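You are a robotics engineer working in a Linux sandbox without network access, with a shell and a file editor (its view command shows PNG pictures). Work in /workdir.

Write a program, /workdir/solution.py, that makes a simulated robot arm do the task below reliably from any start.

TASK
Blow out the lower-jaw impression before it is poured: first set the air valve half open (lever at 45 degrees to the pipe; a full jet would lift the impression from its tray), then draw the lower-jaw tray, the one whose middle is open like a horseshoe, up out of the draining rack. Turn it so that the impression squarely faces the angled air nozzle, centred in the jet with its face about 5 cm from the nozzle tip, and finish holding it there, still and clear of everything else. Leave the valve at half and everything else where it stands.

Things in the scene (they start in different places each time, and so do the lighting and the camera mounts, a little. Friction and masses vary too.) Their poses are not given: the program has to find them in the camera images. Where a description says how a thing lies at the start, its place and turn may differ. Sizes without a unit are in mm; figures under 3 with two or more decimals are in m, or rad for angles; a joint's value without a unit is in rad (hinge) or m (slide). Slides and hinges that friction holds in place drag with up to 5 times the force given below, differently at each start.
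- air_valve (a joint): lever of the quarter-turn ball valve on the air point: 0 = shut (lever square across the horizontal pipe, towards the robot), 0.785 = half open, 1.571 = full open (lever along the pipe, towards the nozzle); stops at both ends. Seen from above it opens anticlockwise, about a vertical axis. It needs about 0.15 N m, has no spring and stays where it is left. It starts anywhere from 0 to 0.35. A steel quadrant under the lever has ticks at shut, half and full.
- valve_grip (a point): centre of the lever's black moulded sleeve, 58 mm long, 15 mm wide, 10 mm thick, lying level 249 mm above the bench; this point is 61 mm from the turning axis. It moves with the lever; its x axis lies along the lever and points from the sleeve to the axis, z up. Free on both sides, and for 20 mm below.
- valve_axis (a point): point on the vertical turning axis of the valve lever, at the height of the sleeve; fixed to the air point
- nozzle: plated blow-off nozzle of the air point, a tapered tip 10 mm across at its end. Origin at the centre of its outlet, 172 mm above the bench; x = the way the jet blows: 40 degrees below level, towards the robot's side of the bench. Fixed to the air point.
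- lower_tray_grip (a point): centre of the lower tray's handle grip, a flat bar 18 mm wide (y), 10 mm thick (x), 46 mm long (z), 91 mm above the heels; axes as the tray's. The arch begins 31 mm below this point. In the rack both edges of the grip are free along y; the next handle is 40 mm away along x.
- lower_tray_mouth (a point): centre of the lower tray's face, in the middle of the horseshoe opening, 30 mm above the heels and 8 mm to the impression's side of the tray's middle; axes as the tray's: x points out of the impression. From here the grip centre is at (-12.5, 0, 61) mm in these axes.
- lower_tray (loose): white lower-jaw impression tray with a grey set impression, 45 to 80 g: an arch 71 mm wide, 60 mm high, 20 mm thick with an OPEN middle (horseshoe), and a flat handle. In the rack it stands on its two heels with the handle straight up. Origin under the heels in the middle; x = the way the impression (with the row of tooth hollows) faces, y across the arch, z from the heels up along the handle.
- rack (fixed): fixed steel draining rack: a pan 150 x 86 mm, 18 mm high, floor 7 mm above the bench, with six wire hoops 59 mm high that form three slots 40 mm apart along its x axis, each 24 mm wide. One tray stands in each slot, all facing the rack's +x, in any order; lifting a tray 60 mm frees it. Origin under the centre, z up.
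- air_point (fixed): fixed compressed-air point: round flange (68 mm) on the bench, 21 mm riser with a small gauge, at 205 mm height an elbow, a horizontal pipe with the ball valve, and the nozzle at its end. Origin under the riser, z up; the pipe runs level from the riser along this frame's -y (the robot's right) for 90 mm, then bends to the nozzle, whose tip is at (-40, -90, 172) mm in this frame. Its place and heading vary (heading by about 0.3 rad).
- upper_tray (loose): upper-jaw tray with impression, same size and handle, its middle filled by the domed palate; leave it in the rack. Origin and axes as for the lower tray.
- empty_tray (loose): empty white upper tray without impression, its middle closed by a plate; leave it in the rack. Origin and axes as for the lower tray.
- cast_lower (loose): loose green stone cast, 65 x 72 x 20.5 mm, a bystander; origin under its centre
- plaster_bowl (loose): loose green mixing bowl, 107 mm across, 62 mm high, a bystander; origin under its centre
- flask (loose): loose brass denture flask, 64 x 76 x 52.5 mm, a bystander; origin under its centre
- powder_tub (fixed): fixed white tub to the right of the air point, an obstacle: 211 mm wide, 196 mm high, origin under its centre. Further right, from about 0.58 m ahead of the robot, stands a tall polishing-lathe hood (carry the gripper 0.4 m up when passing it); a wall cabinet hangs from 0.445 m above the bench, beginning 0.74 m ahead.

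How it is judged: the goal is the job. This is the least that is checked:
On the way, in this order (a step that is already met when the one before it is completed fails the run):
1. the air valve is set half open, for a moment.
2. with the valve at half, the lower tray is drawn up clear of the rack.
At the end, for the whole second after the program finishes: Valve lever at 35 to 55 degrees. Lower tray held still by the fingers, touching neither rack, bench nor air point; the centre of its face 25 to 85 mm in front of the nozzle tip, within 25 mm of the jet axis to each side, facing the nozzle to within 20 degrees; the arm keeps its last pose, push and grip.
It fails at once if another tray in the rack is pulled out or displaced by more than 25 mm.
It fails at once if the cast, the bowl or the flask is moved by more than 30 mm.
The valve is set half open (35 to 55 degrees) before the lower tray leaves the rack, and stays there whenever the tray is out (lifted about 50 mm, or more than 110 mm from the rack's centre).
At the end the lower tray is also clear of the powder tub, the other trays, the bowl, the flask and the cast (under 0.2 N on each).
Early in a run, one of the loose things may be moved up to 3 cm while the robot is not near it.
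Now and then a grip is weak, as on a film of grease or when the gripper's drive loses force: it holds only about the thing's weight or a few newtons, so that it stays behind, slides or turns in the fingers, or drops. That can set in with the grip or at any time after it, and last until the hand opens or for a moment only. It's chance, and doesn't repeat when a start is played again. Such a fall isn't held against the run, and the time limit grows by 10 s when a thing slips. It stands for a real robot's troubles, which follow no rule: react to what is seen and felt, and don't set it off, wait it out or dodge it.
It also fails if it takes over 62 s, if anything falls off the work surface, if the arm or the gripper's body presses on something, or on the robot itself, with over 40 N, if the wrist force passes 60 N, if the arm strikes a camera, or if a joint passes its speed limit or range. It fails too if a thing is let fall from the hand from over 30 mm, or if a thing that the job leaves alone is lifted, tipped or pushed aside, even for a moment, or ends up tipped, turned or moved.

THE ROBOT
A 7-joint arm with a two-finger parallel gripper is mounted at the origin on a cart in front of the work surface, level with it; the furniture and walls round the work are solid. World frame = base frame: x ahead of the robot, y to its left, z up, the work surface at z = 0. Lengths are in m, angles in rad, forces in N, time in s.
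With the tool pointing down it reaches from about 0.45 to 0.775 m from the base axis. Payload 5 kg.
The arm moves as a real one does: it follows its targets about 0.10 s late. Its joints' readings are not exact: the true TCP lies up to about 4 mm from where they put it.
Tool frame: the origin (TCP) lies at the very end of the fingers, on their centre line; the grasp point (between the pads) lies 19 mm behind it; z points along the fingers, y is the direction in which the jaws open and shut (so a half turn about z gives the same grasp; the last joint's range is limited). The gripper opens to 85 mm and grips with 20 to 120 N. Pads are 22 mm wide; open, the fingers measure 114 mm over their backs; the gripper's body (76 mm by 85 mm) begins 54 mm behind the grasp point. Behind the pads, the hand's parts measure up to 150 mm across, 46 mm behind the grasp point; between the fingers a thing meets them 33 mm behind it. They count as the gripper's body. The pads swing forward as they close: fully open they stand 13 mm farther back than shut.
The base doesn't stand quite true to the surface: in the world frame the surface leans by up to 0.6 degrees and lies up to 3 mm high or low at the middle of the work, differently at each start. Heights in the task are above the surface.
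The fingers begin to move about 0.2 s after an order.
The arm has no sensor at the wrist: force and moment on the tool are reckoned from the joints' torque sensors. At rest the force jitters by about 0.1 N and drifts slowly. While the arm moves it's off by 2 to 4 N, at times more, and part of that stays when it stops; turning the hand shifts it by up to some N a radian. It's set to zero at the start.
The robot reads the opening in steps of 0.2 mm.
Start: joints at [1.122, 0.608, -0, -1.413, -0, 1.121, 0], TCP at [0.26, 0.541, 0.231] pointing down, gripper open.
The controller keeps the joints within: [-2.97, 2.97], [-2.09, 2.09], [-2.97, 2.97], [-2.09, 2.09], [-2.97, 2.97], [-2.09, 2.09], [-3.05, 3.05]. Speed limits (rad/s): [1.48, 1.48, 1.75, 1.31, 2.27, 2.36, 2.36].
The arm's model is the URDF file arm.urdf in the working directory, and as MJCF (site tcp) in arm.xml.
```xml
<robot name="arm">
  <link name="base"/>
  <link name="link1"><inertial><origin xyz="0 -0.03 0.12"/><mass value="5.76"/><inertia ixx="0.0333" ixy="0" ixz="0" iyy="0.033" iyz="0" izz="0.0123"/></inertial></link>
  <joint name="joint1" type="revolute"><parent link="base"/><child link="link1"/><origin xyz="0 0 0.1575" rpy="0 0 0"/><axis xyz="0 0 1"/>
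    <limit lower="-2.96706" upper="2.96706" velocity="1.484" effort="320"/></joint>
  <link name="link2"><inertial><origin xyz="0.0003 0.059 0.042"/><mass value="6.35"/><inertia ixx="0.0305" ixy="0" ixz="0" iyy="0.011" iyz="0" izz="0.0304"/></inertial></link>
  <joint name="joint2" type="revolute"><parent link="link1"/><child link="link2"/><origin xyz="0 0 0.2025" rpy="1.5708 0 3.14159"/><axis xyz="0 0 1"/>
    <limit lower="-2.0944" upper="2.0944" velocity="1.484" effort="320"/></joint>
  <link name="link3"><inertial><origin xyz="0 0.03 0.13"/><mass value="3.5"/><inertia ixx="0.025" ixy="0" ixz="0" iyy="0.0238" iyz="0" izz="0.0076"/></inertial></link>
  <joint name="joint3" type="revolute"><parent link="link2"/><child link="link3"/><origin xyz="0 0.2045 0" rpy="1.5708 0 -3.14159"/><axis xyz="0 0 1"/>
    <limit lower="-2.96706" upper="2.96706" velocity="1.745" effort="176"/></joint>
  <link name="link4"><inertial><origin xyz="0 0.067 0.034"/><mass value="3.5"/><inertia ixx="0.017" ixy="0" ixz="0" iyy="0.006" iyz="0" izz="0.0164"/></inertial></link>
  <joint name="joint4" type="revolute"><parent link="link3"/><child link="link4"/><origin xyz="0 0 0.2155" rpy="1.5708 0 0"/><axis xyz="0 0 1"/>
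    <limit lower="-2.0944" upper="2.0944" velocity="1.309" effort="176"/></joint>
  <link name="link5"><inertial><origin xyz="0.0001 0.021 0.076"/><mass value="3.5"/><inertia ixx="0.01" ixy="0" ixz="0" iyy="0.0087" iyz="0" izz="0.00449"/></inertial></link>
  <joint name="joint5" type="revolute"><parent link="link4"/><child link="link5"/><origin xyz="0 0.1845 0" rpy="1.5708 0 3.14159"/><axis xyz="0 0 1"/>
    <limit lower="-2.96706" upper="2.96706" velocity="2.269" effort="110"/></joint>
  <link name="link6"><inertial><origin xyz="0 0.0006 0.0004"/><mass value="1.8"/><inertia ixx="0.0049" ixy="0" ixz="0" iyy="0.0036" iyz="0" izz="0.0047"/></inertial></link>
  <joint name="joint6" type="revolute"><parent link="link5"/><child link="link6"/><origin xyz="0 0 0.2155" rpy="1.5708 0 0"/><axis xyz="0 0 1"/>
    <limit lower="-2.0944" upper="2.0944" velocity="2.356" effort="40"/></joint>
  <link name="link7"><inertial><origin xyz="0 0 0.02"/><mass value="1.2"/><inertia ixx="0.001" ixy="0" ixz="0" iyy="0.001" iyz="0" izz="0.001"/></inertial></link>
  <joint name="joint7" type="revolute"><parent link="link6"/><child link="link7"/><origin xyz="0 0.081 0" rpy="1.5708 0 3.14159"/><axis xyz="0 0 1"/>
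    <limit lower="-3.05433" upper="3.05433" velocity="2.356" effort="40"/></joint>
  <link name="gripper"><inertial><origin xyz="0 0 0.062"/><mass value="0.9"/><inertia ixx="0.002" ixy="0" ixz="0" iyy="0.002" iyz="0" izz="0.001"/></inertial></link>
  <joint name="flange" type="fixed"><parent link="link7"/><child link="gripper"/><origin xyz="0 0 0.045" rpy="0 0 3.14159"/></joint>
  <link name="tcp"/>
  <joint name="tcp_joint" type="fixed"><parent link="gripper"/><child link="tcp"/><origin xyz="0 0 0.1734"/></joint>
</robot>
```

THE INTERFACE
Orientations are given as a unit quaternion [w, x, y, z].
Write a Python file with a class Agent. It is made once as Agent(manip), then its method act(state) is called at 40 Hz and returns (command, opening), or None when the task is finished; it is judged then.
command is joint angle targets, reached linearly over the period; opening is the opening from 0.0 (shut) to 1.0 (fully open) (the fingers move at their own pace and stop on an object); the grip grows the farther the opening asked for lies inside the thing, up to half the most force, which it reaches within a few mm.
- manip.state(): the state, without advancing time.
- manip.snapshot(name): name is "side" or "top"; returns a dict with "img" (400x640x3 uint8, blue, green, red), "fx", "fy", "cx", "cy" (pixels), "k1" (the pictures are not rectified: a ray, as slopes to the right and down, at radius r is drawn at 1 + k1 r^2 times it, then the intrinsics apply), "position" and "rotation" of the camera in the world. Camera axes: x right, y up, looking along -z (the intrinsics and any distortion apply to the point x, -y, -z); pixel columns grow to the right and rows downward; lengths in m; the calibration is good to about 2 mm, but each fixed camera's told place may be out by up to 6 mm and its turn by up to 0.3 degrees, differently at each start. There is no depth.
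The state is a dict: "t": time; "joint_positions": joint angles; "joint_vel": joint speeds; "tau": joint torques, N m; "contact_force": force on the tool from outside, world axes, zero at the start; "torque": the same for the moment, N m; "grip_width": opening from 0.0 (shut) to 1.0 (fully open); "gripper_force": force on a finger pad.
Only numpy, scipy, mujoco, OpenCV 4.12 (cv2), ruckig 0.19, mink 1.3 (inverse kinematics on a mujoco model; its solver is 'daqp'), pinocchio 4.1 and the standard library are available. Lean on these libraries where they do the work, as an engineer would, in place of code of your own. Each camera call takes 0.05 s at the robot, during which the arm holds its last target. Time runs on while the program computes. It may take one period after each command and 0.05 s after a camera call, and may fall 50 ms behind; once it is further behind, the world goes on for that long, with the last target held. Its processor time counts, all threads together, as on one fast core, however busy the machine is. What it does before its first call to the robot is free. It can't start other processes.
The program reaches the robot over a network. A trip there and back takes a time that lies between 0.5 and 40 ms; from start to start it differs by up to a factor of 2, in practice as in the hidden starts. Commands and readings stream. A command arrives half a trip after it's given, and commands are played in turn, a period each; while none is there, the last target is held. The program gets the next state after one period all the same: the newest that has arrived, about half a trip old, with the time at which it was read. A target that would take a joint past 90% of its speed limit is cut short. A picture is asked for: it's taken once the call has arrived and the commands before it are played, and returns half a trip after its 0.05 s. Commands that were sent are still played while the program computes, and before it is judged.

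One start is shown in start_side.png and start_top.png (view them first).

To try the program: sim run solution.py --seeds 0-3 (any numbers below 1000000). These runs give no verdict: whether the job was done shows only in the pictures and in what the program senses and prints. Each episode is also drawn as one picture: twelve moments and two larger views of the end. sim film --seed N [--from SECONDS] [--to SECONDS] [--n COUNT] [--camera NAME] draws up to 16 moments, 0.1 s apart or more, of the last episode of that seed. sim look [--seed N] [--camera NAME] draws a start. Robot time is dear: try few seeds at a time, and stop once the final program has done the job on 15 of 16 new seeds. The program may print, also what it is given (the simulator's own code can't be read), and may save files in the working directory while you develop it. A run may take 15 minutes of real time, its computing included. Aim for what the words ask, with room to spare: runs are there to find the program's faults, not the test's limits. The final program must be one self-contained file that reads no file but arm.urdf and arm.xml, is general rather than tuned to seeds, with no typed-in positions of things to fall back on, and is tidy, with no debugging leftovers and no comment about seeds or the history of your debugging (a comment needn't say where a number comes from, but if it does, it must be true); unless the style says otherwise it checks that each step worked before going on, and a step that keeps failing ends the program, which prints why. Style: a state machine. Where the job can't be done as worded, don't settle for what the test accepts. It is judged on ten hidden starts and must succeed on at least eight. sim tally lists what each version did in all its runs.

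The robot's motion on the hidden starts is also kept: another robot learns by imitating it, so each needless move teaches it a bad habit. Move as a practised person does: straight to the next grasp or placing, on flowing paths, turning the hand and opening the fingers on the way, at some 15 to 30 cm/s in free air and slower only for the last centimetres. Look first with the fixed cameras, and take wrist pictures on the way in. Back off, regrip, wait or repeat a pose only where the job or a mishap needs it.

```bash
cd /workdir; ls -la; cat arm.xml; sim --help; nproc
```

View /workdir/start_side.png

View /workdir/start_top.png

```text
total 808
drwxr-xr-x  3 agent agent   4096 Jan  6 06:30 .
drwxr-xr-x 23 root  root    4096 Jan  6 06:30 ..
-rw-r--r--  1 agent agent   3293 Jan  1  1970 arm.urdf
-rw-r--r--  1 agent agent   2247 Jan  1  1970 arm.xml
drwxr-xr-x  2 agent agent   4096 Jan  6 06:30 pics
-rw-r--r--  1 agent agent 469840 Jan  1  1970 start_side.png
-rw-r--r--  1 agent agent 332859 Jan  1  1970 start_top.png
<mujoco model="arm">
  <compiler angle="radian" eulerseq="XYZ"/>
  <worldbody>
    <body name="link1" pos="0 0 0.1575" euler="0 0 0">
      <joint name="joint1" axis="0 0 1" range="-2.96706 2.96706" armature="6.59"/>
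      <inertial pos="0 -0.03 0.12" mass="5.76" fullinertia="0.0333 0.033 0.0123 0 0 0"/>
      <body name="link2" pos="0 0 0.2025" euler="1.5708 0 3.14159">
        <joint name="joint2" axis="0 0 1" range="-2.0944 2.0944" armature="6.58"/>
        <inertial pos="0.0003 0.059 0.042" mass="6.35" fullinertia="0.0305 0.011 0.0304 0 0 0"/>
        <body name="link3" pos="0 0.2045 0" euler="1.5708 0 -3.14159">
          <joint name="joint3" axis="0 0 1" range="-2.96706 2.96706" armature="3.12"/>
          <inertial pos="0 0.03 0.13" mass="3.5" fullinertia="0.025 0.0238 0.0076 0 0 0"/>
          <body name="link4" pos="0 0 0.2155" euler="1.5708 0 0">
            <joint name="joint4" axis="0 0 1" range="-2.0944 2.0944" armature="3.12"/>
            <inertial pos="0 0.067 0.034" mass="3.5" fullinertia="0.017 0.006 0.0164 0 0 0"/>
            <body name="link5" pos="0 0.1845 0" euler="1.5708 0 3.14159">
              <joint name="joint5" axis="0 0 1" range="-2.96706 2.96706" armature="1.76"/>
              <inertial pos="0.0001 0.021 0.076" mass="3.5" fullinertia="0.01 0.0087 0.00449 0 0 0"/>
              <body name="link6" pos="0 0 0.2155" euler="1.5708 0 0">
                <joint name="joint6" axis="0 0 1" range="-2.0944 2.0944" armature="0.512"/>
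                <inertial pos="0 0.0006 0.0004" mass="1.8" fullinertia="0.0049 0.0036 0.0047 0 0 0"/>
                <body name="link7" pos="0 0.081 0" euler="1.5708 0 3.14159">
                  <joint name="joint7" axis="0 0 1" range="-3.05433 3.05433" armature="0.504"/>
                  <inertial pos="0 0 0.02" mass="1.2" fullinertia="0.001 0.001 0.001 0 0 0"/>
                  <body name="gripper" pos="0 0 0.045" euler="0 0 3.14159">
                    <inertial pos="0 0 0.062" mass="0.9" diaginertia="0.002 0.002 0.001"/>
                    <site name="tcp" pos="0 0 0.1734"/>
                  </body>
                </body>
              </body>
            </body>
          </body>
        </body>
      </body>
    </body>
  </worldbody>
</mujoco>usage: sim [-h] {run,look,film,tally} ...

positional arguments:
  {run,look,film,tally}

options:
  -h, --help            show this help message and exit
4
```

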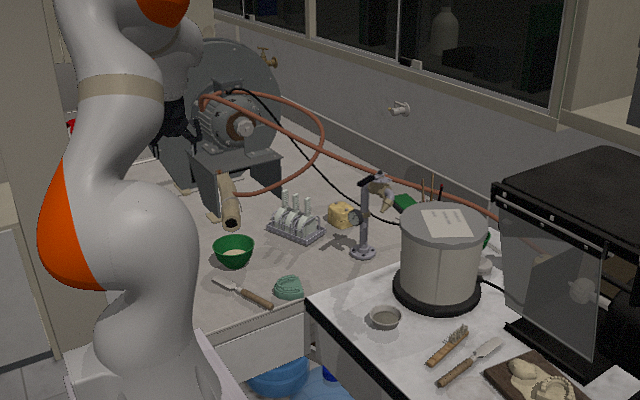

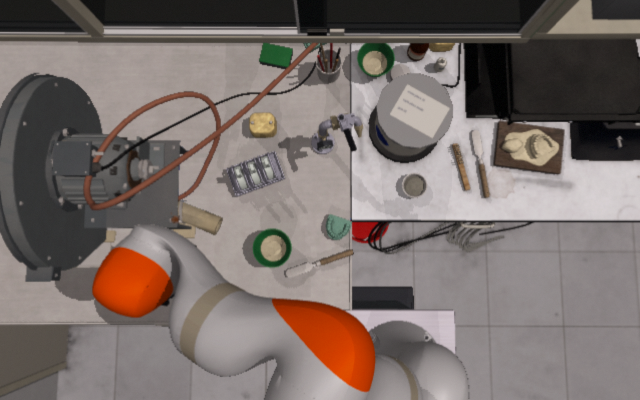

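```bash
cd /workdir; for c in run look film tally; do sim $c --help; done; ls pics; python -c "import sys;print(sys.version)"; pip list 2>/dev/null; which sim; sim tally
```

```bash
cd /workdir; python -c "
import cv2
a=cv2.imread('start_side.png');b=cv2.imread('start_top.png');print(a.shape,b.shape)
cv2.imwrite('/tmp/a.png',cv2.resize(a[150:290,250:430],None,fx=7,fy=7,interpolation=cv2.INTER_CUBIC))
cv2.imwrite('/tmp/b.png',cv2.resize(b[80:220,210:390],None,fx=7,fy=7,interpolation=cv2.INTER_CUBIC))
"
```

View /tmp/a.png

View /tmp/b.png

```text
usage: sim run [-h] [--seeds SEEDS] [--film] program

positional arguments:
  program

options:
  -h, --help     show this help message and exit
  --seeds SEEDS
  --film
usage: sim look [-h] [--seed SEED] [--camera CAMERA]

options:
  -h, --help       show this help message and exit
  --seed SEED
  --camera CAMERA
usage: sim film [-h] [--seed SEED] [--from START] [--to STOP] [--n N]
                [--camera CAMERA]

options:
  -h, --help       show this help message and exit
  --seed SEED
  --from START
  --to STOP
  --n N
  --camera CAMERA
usage: sim tally [-h] [program]

positional arguments:
  program

options:
  -h, --help  show this help message and exit
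3.13.15 (main, Aug  5 2026, 12:25:43) [GCC 15.3.0]
/bin/sim
no runs yet
```

```text
(400, 640, 3) (400, 640, 3)
```

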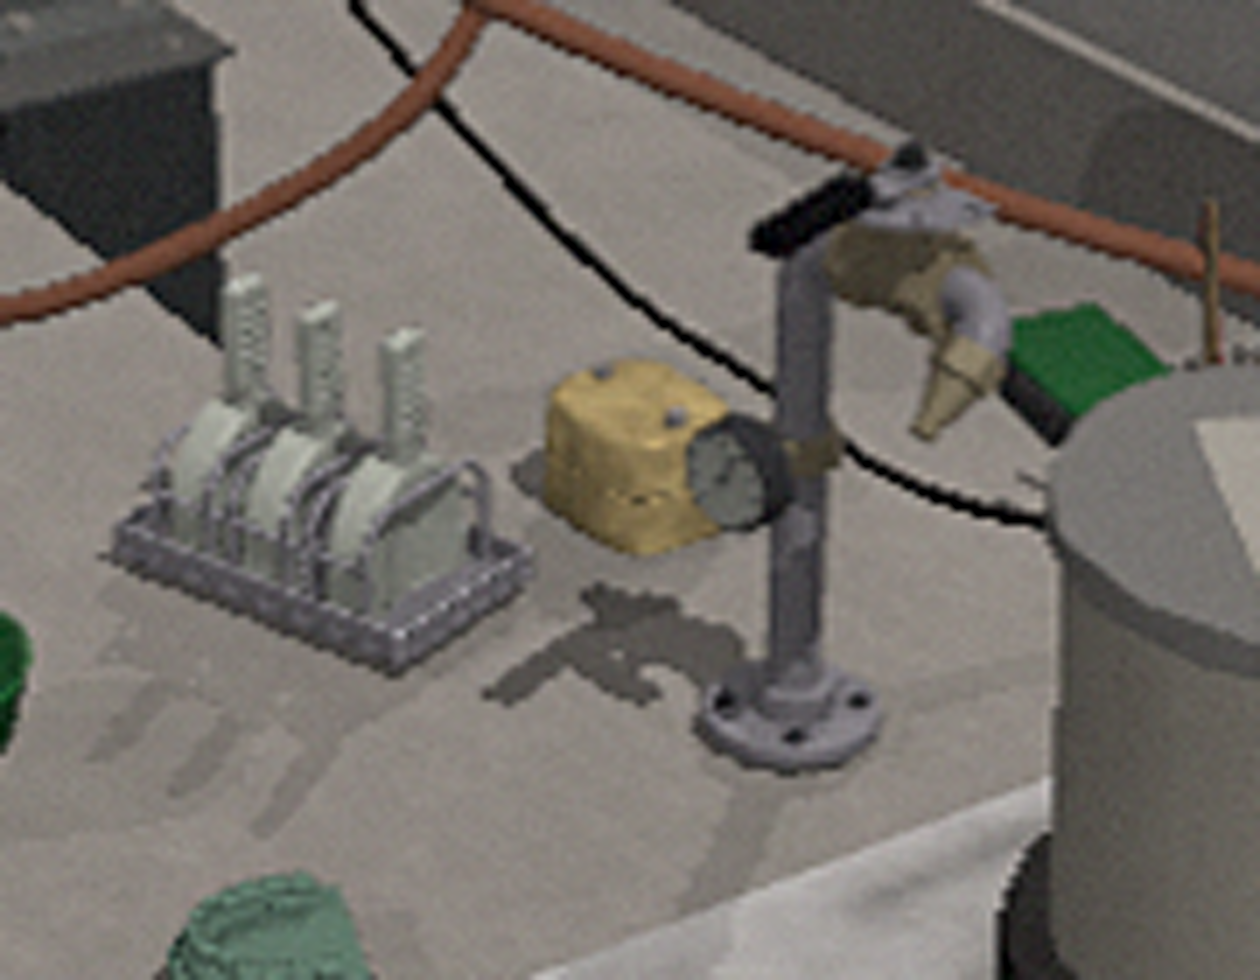

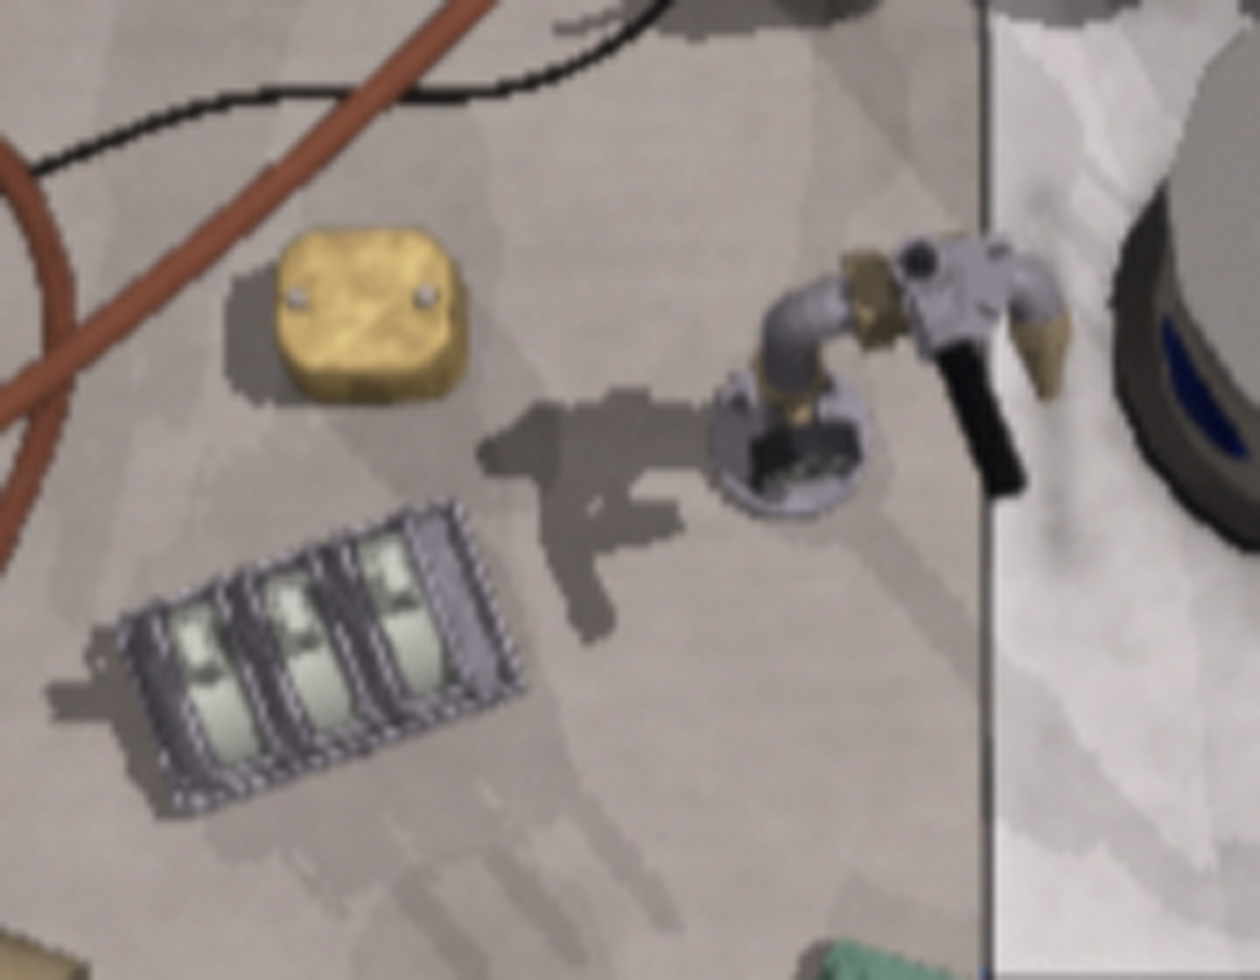

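```bash
cd /workdir; mkdir -p dev data; cat > dev/grab.py <<'E'
import pickle, time, os, numpy as np
class Agent:
    def __init__(self, manip):
        self.m=manip
        d={'side':[], 'top':[]}
        for i in range(4):
            for c in d: d[c].append(manip.snapshot(c))
        d['state']=manip.state()
        n=len(os.listdir('data'))
        pickle.dump(d,open('data/g_%d.pkl'%int(time.time()*1000),'wb'))
        for c in ('side','top'): print({k:v for k,v in d[c][0].items() if k!='img'})
        print(d['state'])
    def act(self,s): return None
E
time sim run dev/grab.py --seeds 0-0; time sim look --seed 1; sim look --seed 1 --camera foo; ls pics data
```

```text
seed 0: ran (1.97 s)
  peaks (forces smoothed over 0.04 s; joint_speed as a share of its limit): {'wrist_N': 0.03, 'joint_speed': 0.0}
  printed:
    {'fx': 555.1516230551157, 'fy': 555.1516230551157, 'cx': 315.13337291856976, 'cy': 209.7092387732613, 'k1': -0.12334048299097518, 'position': array([-0.13342073, -0.80044132,  0.75815399]), 'rotation': array([ 0.81859656,  0.50609074, -0.13187559, -0.23744613])}
    {'fx': 518.6770123878312, 'fy': 518.6770123878312, 'cx': 325.4527118455559, 'cy': 193.86726914596647, 'k1': 0.014847065455251125, 'position': array([0.32209653, 0.22606084, 1.48581943]), 'rotation': array([ 0.70667815,  0.04394832, -0.04126315, -0.70496233])}
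    {'t': 0.6583, 'joint_positions': array([ 1.12199790e+00,  6.07796288e-01, -2.12144508e-06, -1.41319857e+00,
            2.82312997e-06,  1.12060895e+00, -4.07803182e-06]), 'joint_vel': array([-1.94679850e-05, -2.25821973e-04, -1.34042276e-05,  2.48455203e-04,
            2.21704398e-04, -5.36443439e-04, -4.07474947e-04]), 'tau': array([-1.50931256e-01, -5.83065842e+01, -4.80967146e-01,  2.38780511e+01,
           -5.61213308e-01,  1.38297089e-02, -1.80659374e-03]), 'contact_force': array([-0.06458312, -0.076503  , -0.05518048]), 'torque': array([-0.01333852,  0.00372834,  0.00646798]), 'gripper_force': 0.0, 'grip_width': 1.0011475409836064}
1 run
picture: /workdir/pics/look_1.png
data:
g_1799217097690.pkl

pics:
look_1.png

real	0m21.525s
user	0m0.043s
sys	0m0.012s

real	0m7.209s
user	0m0.035s
sys	0m0.034s
refused: cameras: side, top
```

```bash
cd /workdir; time sim run dev/grab.py --seeds 1-12 | grep -v "'t'" | grep -E "seed|fx" ; ls pics data
```

View /workdir/pics/look_1.png

```text
seed 1: ran (2.02 s)
    {'fx': 555.1516230551157, 'fy': 555.1516230551157, 'cx': 315.13337291856976, 'cy': 209.7092387732613, 'k1': -0.12334048299097518, 'position': array([-0.10944963, -0.79078303,  0.78948265]), 'rotation': array([ 0.83136186,  0.48802678, -0.12726128, -0.23339213])}
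    {'fx': 518.6770123878312, 'fy': 518.6770123878312, 'cx': 325.4527118455559, 'cy': 193.86726914596647, 'k1': 0.014847065455251125, 'position': array([0.3338626 , 0.22445004, 1.47961635]), 'rotation': array([-0.69968858, -0.02899181,  0.03337115,  0.71307905])}
seed 2: ran (1.98 s)
    {'fx': 555.1516230551157, 'fy': 555.1516230551157, 'cx': 315.13337291856976, 'cy': 209.7092387732613, 'k1': -0.12334048299097518, 'position': array([-0.11225385, -0.80164291,  0.7706336 ]), 'rotation': array([ 0.81906499,  0.50980286, -0.13050308, -0.22847875])}
    {'fx': 518.6770123878312, 'fy': 518.6770123878312, 'cx': 325.4527118455559, 'cy': 193.86726914596647, 'k1': 0.014847065455251125, 'position': array([0.30523555, 0.20565956, 1.50650255]), 'rotation': array([-0.69516068, -0.04606757,  0.03795501,  0.71637199])}
seed 3: ran (1.93 s)
    {'fx': 555.1516230551157, 'fy': 555.1516230551157, 'cx': 315.13337291856976, 'cy': 209.7092387732613, 'k1': -0.12334048299097518, 'position': array([-0.14157958, -0.80094026,  0.76466262]), 'rotation': array([ 0.8275162 ,  0.49770488, -0.14900327, -0.21284928])}
    {'fx': 518.6770123878312, 'fy': 518.6770123878312, 'cx': 325.4527118455559, 'cy': 193.86726914596647, 'k1': 0.014847065455251125, 'position': array([0.30824214, 0.21136938, 1.49842476]), 'rotation': array([-0.70142949, -0.04235954,  0.03804305,  0.71046116])}
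seed 4: ran (2.02 s)
    {'fx': 555.1516230551157, 'fy': 555.1516230551157, 'cx': 315.13337291856976, 'cy': 209.7092387732613, 'k1': -0.12334048299097518, 'position': array([-0.12230975, -0.78855089,  0.79304309]), 'rotation': array([ 0.82730474,  0.49443874, -0.14321807, -0.22491284])}
    {'fx': 518.6770123878312, 'fy': 518.6770123878312, 'cx': 325.4527118455559, 'cy': 193.86726914596647, 'k1': 0.014847065455251125, 'position': array([0.33247931, 0.2244518 , 1.47897297]), 'rotation': array([-0.69438058, -0.03826945,  0.04436179,  0.717219  ])}
seed 5: ran (2.02 s)
    {'fx': 555.1516230551157, 'fy': 555.1516230551157, 'cx': 315.13337291856976, 'cy': 209.7092387732613, 'k1': -0.12334048299097518, 'position': array([-0.10487282, -0.80798305,  0.76055691]), 'rotation': array([ 0.82290361,  0.50870186, -0.12262028, -0.22139634])}
    {'fx': 518.6770123878312, 'fy': 518.6770123878312, 'cx': 325.4527118455559, 'cy': 193.86726914596647, 'k1': 0.014847065455251125, 'position': array([0.29850526, 0.20910091, 1.50432284]), 'rotation': array([-0.69847758, -0.04732982,  0.04323602,  0.71275494])}
seed 6: ran (1.98 s)
    {'fx': 555.1516230551157, 'fy': 555.1516230551157, 'cx': 315.13337291856976, 'cy': 209.7092387732613, 'k1': -0.12334048299097518, 'position': array([-0.1250831 , -0.80263732,  0.79014894]), 'rotation': array([ 0.82692155,  0.49881637, -0.13338824, -0.22268937])}
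    {'fx': 518.6770123878312, 'fy': 518.6770123878312, 'cx': 325.4527118455559, 'cy': 193.86726914596647, 'k1': 0.014847065455251125, 'position': array([0.31675247, 0.20068513, 1.50959188]), 'rotation': array([ 0.71435908,  0.03965764, -0.03606138, -0.69772341])}
seed 7: ran (1.94 s)
    {'fx': 555.1516230551157, 'fy': 555.1516230551157, 'cx': 315.13337291856976, 'cy': 209.7092387732613, 'k1': -0.12334048299097518, 'position': array([-0.13527126, -0.82131787,  0.74544989]), 'rotation': array([ 0.82064376,  0.51126388, -0.14339012, -0.21116899])}
    {'fx': 518.6770123878312, 'fy': 518.6770123878312, 'cx': 325.4527118455559, 'cy': 193.86726914596647, 'k1': 0.014847065455251125, 'position': array([0.3160206 , 0.22058257, 1.47605068]), 'rotation': array([-0.70076649, -0.03188444,  0.04462774,  0.71127918])}
seed 8: ran (1.98 s)
    {'fx': 555.1516230551157, 'fy': 555.1516230551157, 'cx': 315.13337291856976, 'cy': 209.7092387732613, 'k1': -0.12334048299097518, 'position': array([-0.10233942, -0.78745705,  0.78060289]), 'rotation': array([ 0.82727195,  0.49246294, -0.13010188, -0.23701237])}
    {'fx': 518.6770123878312, 'fy': 518.6770123878312, 'cx': 325.4527118455559, 'cy': 193.86726914596647, 'k1': 0.014847065455251125, 'position': array([0.30230671, 0.2297301 , 1.4973658 ]), 'rotation': array([-0.69566171, -0.04079836,  0.05029454,  0.71544444])}
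seed 9: ran (2.02 s)
    {'fx': 555.1516230551157, 'fy': 555.1516230551157, 'cx': 315.13337291856976, 'cy': 209.7092387732613, 'k1': -0.12334048299097518, 'position': array([-0.10959267, -0.81318731,  0.77479653]), 'rotation': array([ 0.82723799,  0.50179434, -0.13493546, -0.21371046])}
    {'fx': 518.6770123878312, 'fy': 518.6770123878312, 'cx': 325.4527118455559, 'cy': 193.86726914596647, 'k1': 0.014847065455251125, 'position': array([0.30592819, 0.22260778, 1.50280011]), 'rotation': array([ 0.70909504,  0.04740439, -0.04094934, -0.70232486])}
seed 10: ran (2.02 s)
    {'fx': 555.1516230551157, 'fy': 555.1516230551157, 'cx': 315.13337291856976, 'cy': 209.7092387732613, 'k1': -0.12334048299097518, 'position': array([-0.11376531, -0.77884597,  0.76262606]), 'rotation': array([ 0.82613783,  0.50324048, -0.13837203, -0.21236403])}
    {'fx': 518.6770123878312, 'fy': 518.6770123878312, 'cx': 325.4527118455559, 'cy': 193.86726914596647, 'k1': 0.014847065455251125, 'position': array([0.32110324, 0.21258054, 1.5115131 ]), 'rotation': array([-0.69581521, -0.03488387,  0.04096144,  0.71620281])}
seed 11: ran (2.02 s)
    {'fx': 555.1516230551157, 'fy': 555.1516230551157, 'cx': 315.13337291856976, 'cy': 209.7092387732613, 'k1': -0.12334048299097518, 'position': array([-0.13126063, -0.79638946,  0.76435597]), 'rotation': array([ 0.82267077,  0.50816401, -0.14273181, -0.21121026])}
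    {'fx': 518.6770123878312, 'fy': 518.6770123878312, 'cx': 325.4527118455559, 'cy': 193.86726914596647, 'k1': 0.014847065455251125, 'position': array([0.29340439, 0.22538984, 1.47309071]), 'rotation': array([ 0.70892979,  0.04910221, -0.0512814 , -0.70169633])}
seed 12: ran (2.0 s)
    {'fx': 555.1516230551157, 'fy': 555.1516230551157, 'cx': 315.13337291856976, 'cy': 209.7092387732613, 'k1': -0.12334048299097518, 'position': array([-0.11578732, -0.80401434,  0.7831442 ]), 'rotation': array([ 0.82576964,  0.50231768, -0.13793577, -0.21622944])}
    {'fx': 518.6770123878312, 'fy': 518.6770123878312, 'cx': 325.4527118455559, 'cy': 193.86726914596647, 'k1': 0.014847065455251125, 'position': array([0.29290703, 0.2215167 , 1.50825039]), 'rotation': array([ 0.71424898,  0.0437629 , -0.04850984, -0.6968357 ])}
data:
g_1799217097690.pkl
g_1799217133668.pkl
g_1799217135662.pkl
g_1799217135839.pkl
g_1799217144435.pkl
g_1799217164119.pkl
g_1799217168244.pkl
g_1799217170103.pkl
g_1799217177684.pkl
g_1799217193470.pkl
g_1799217194056.pkl
g_1799217194268.pkl
g_1799217200642.pkl

pics:
look_1.png

real	1m30.359s
user	0m0.076s
sys	0m0.011s
```

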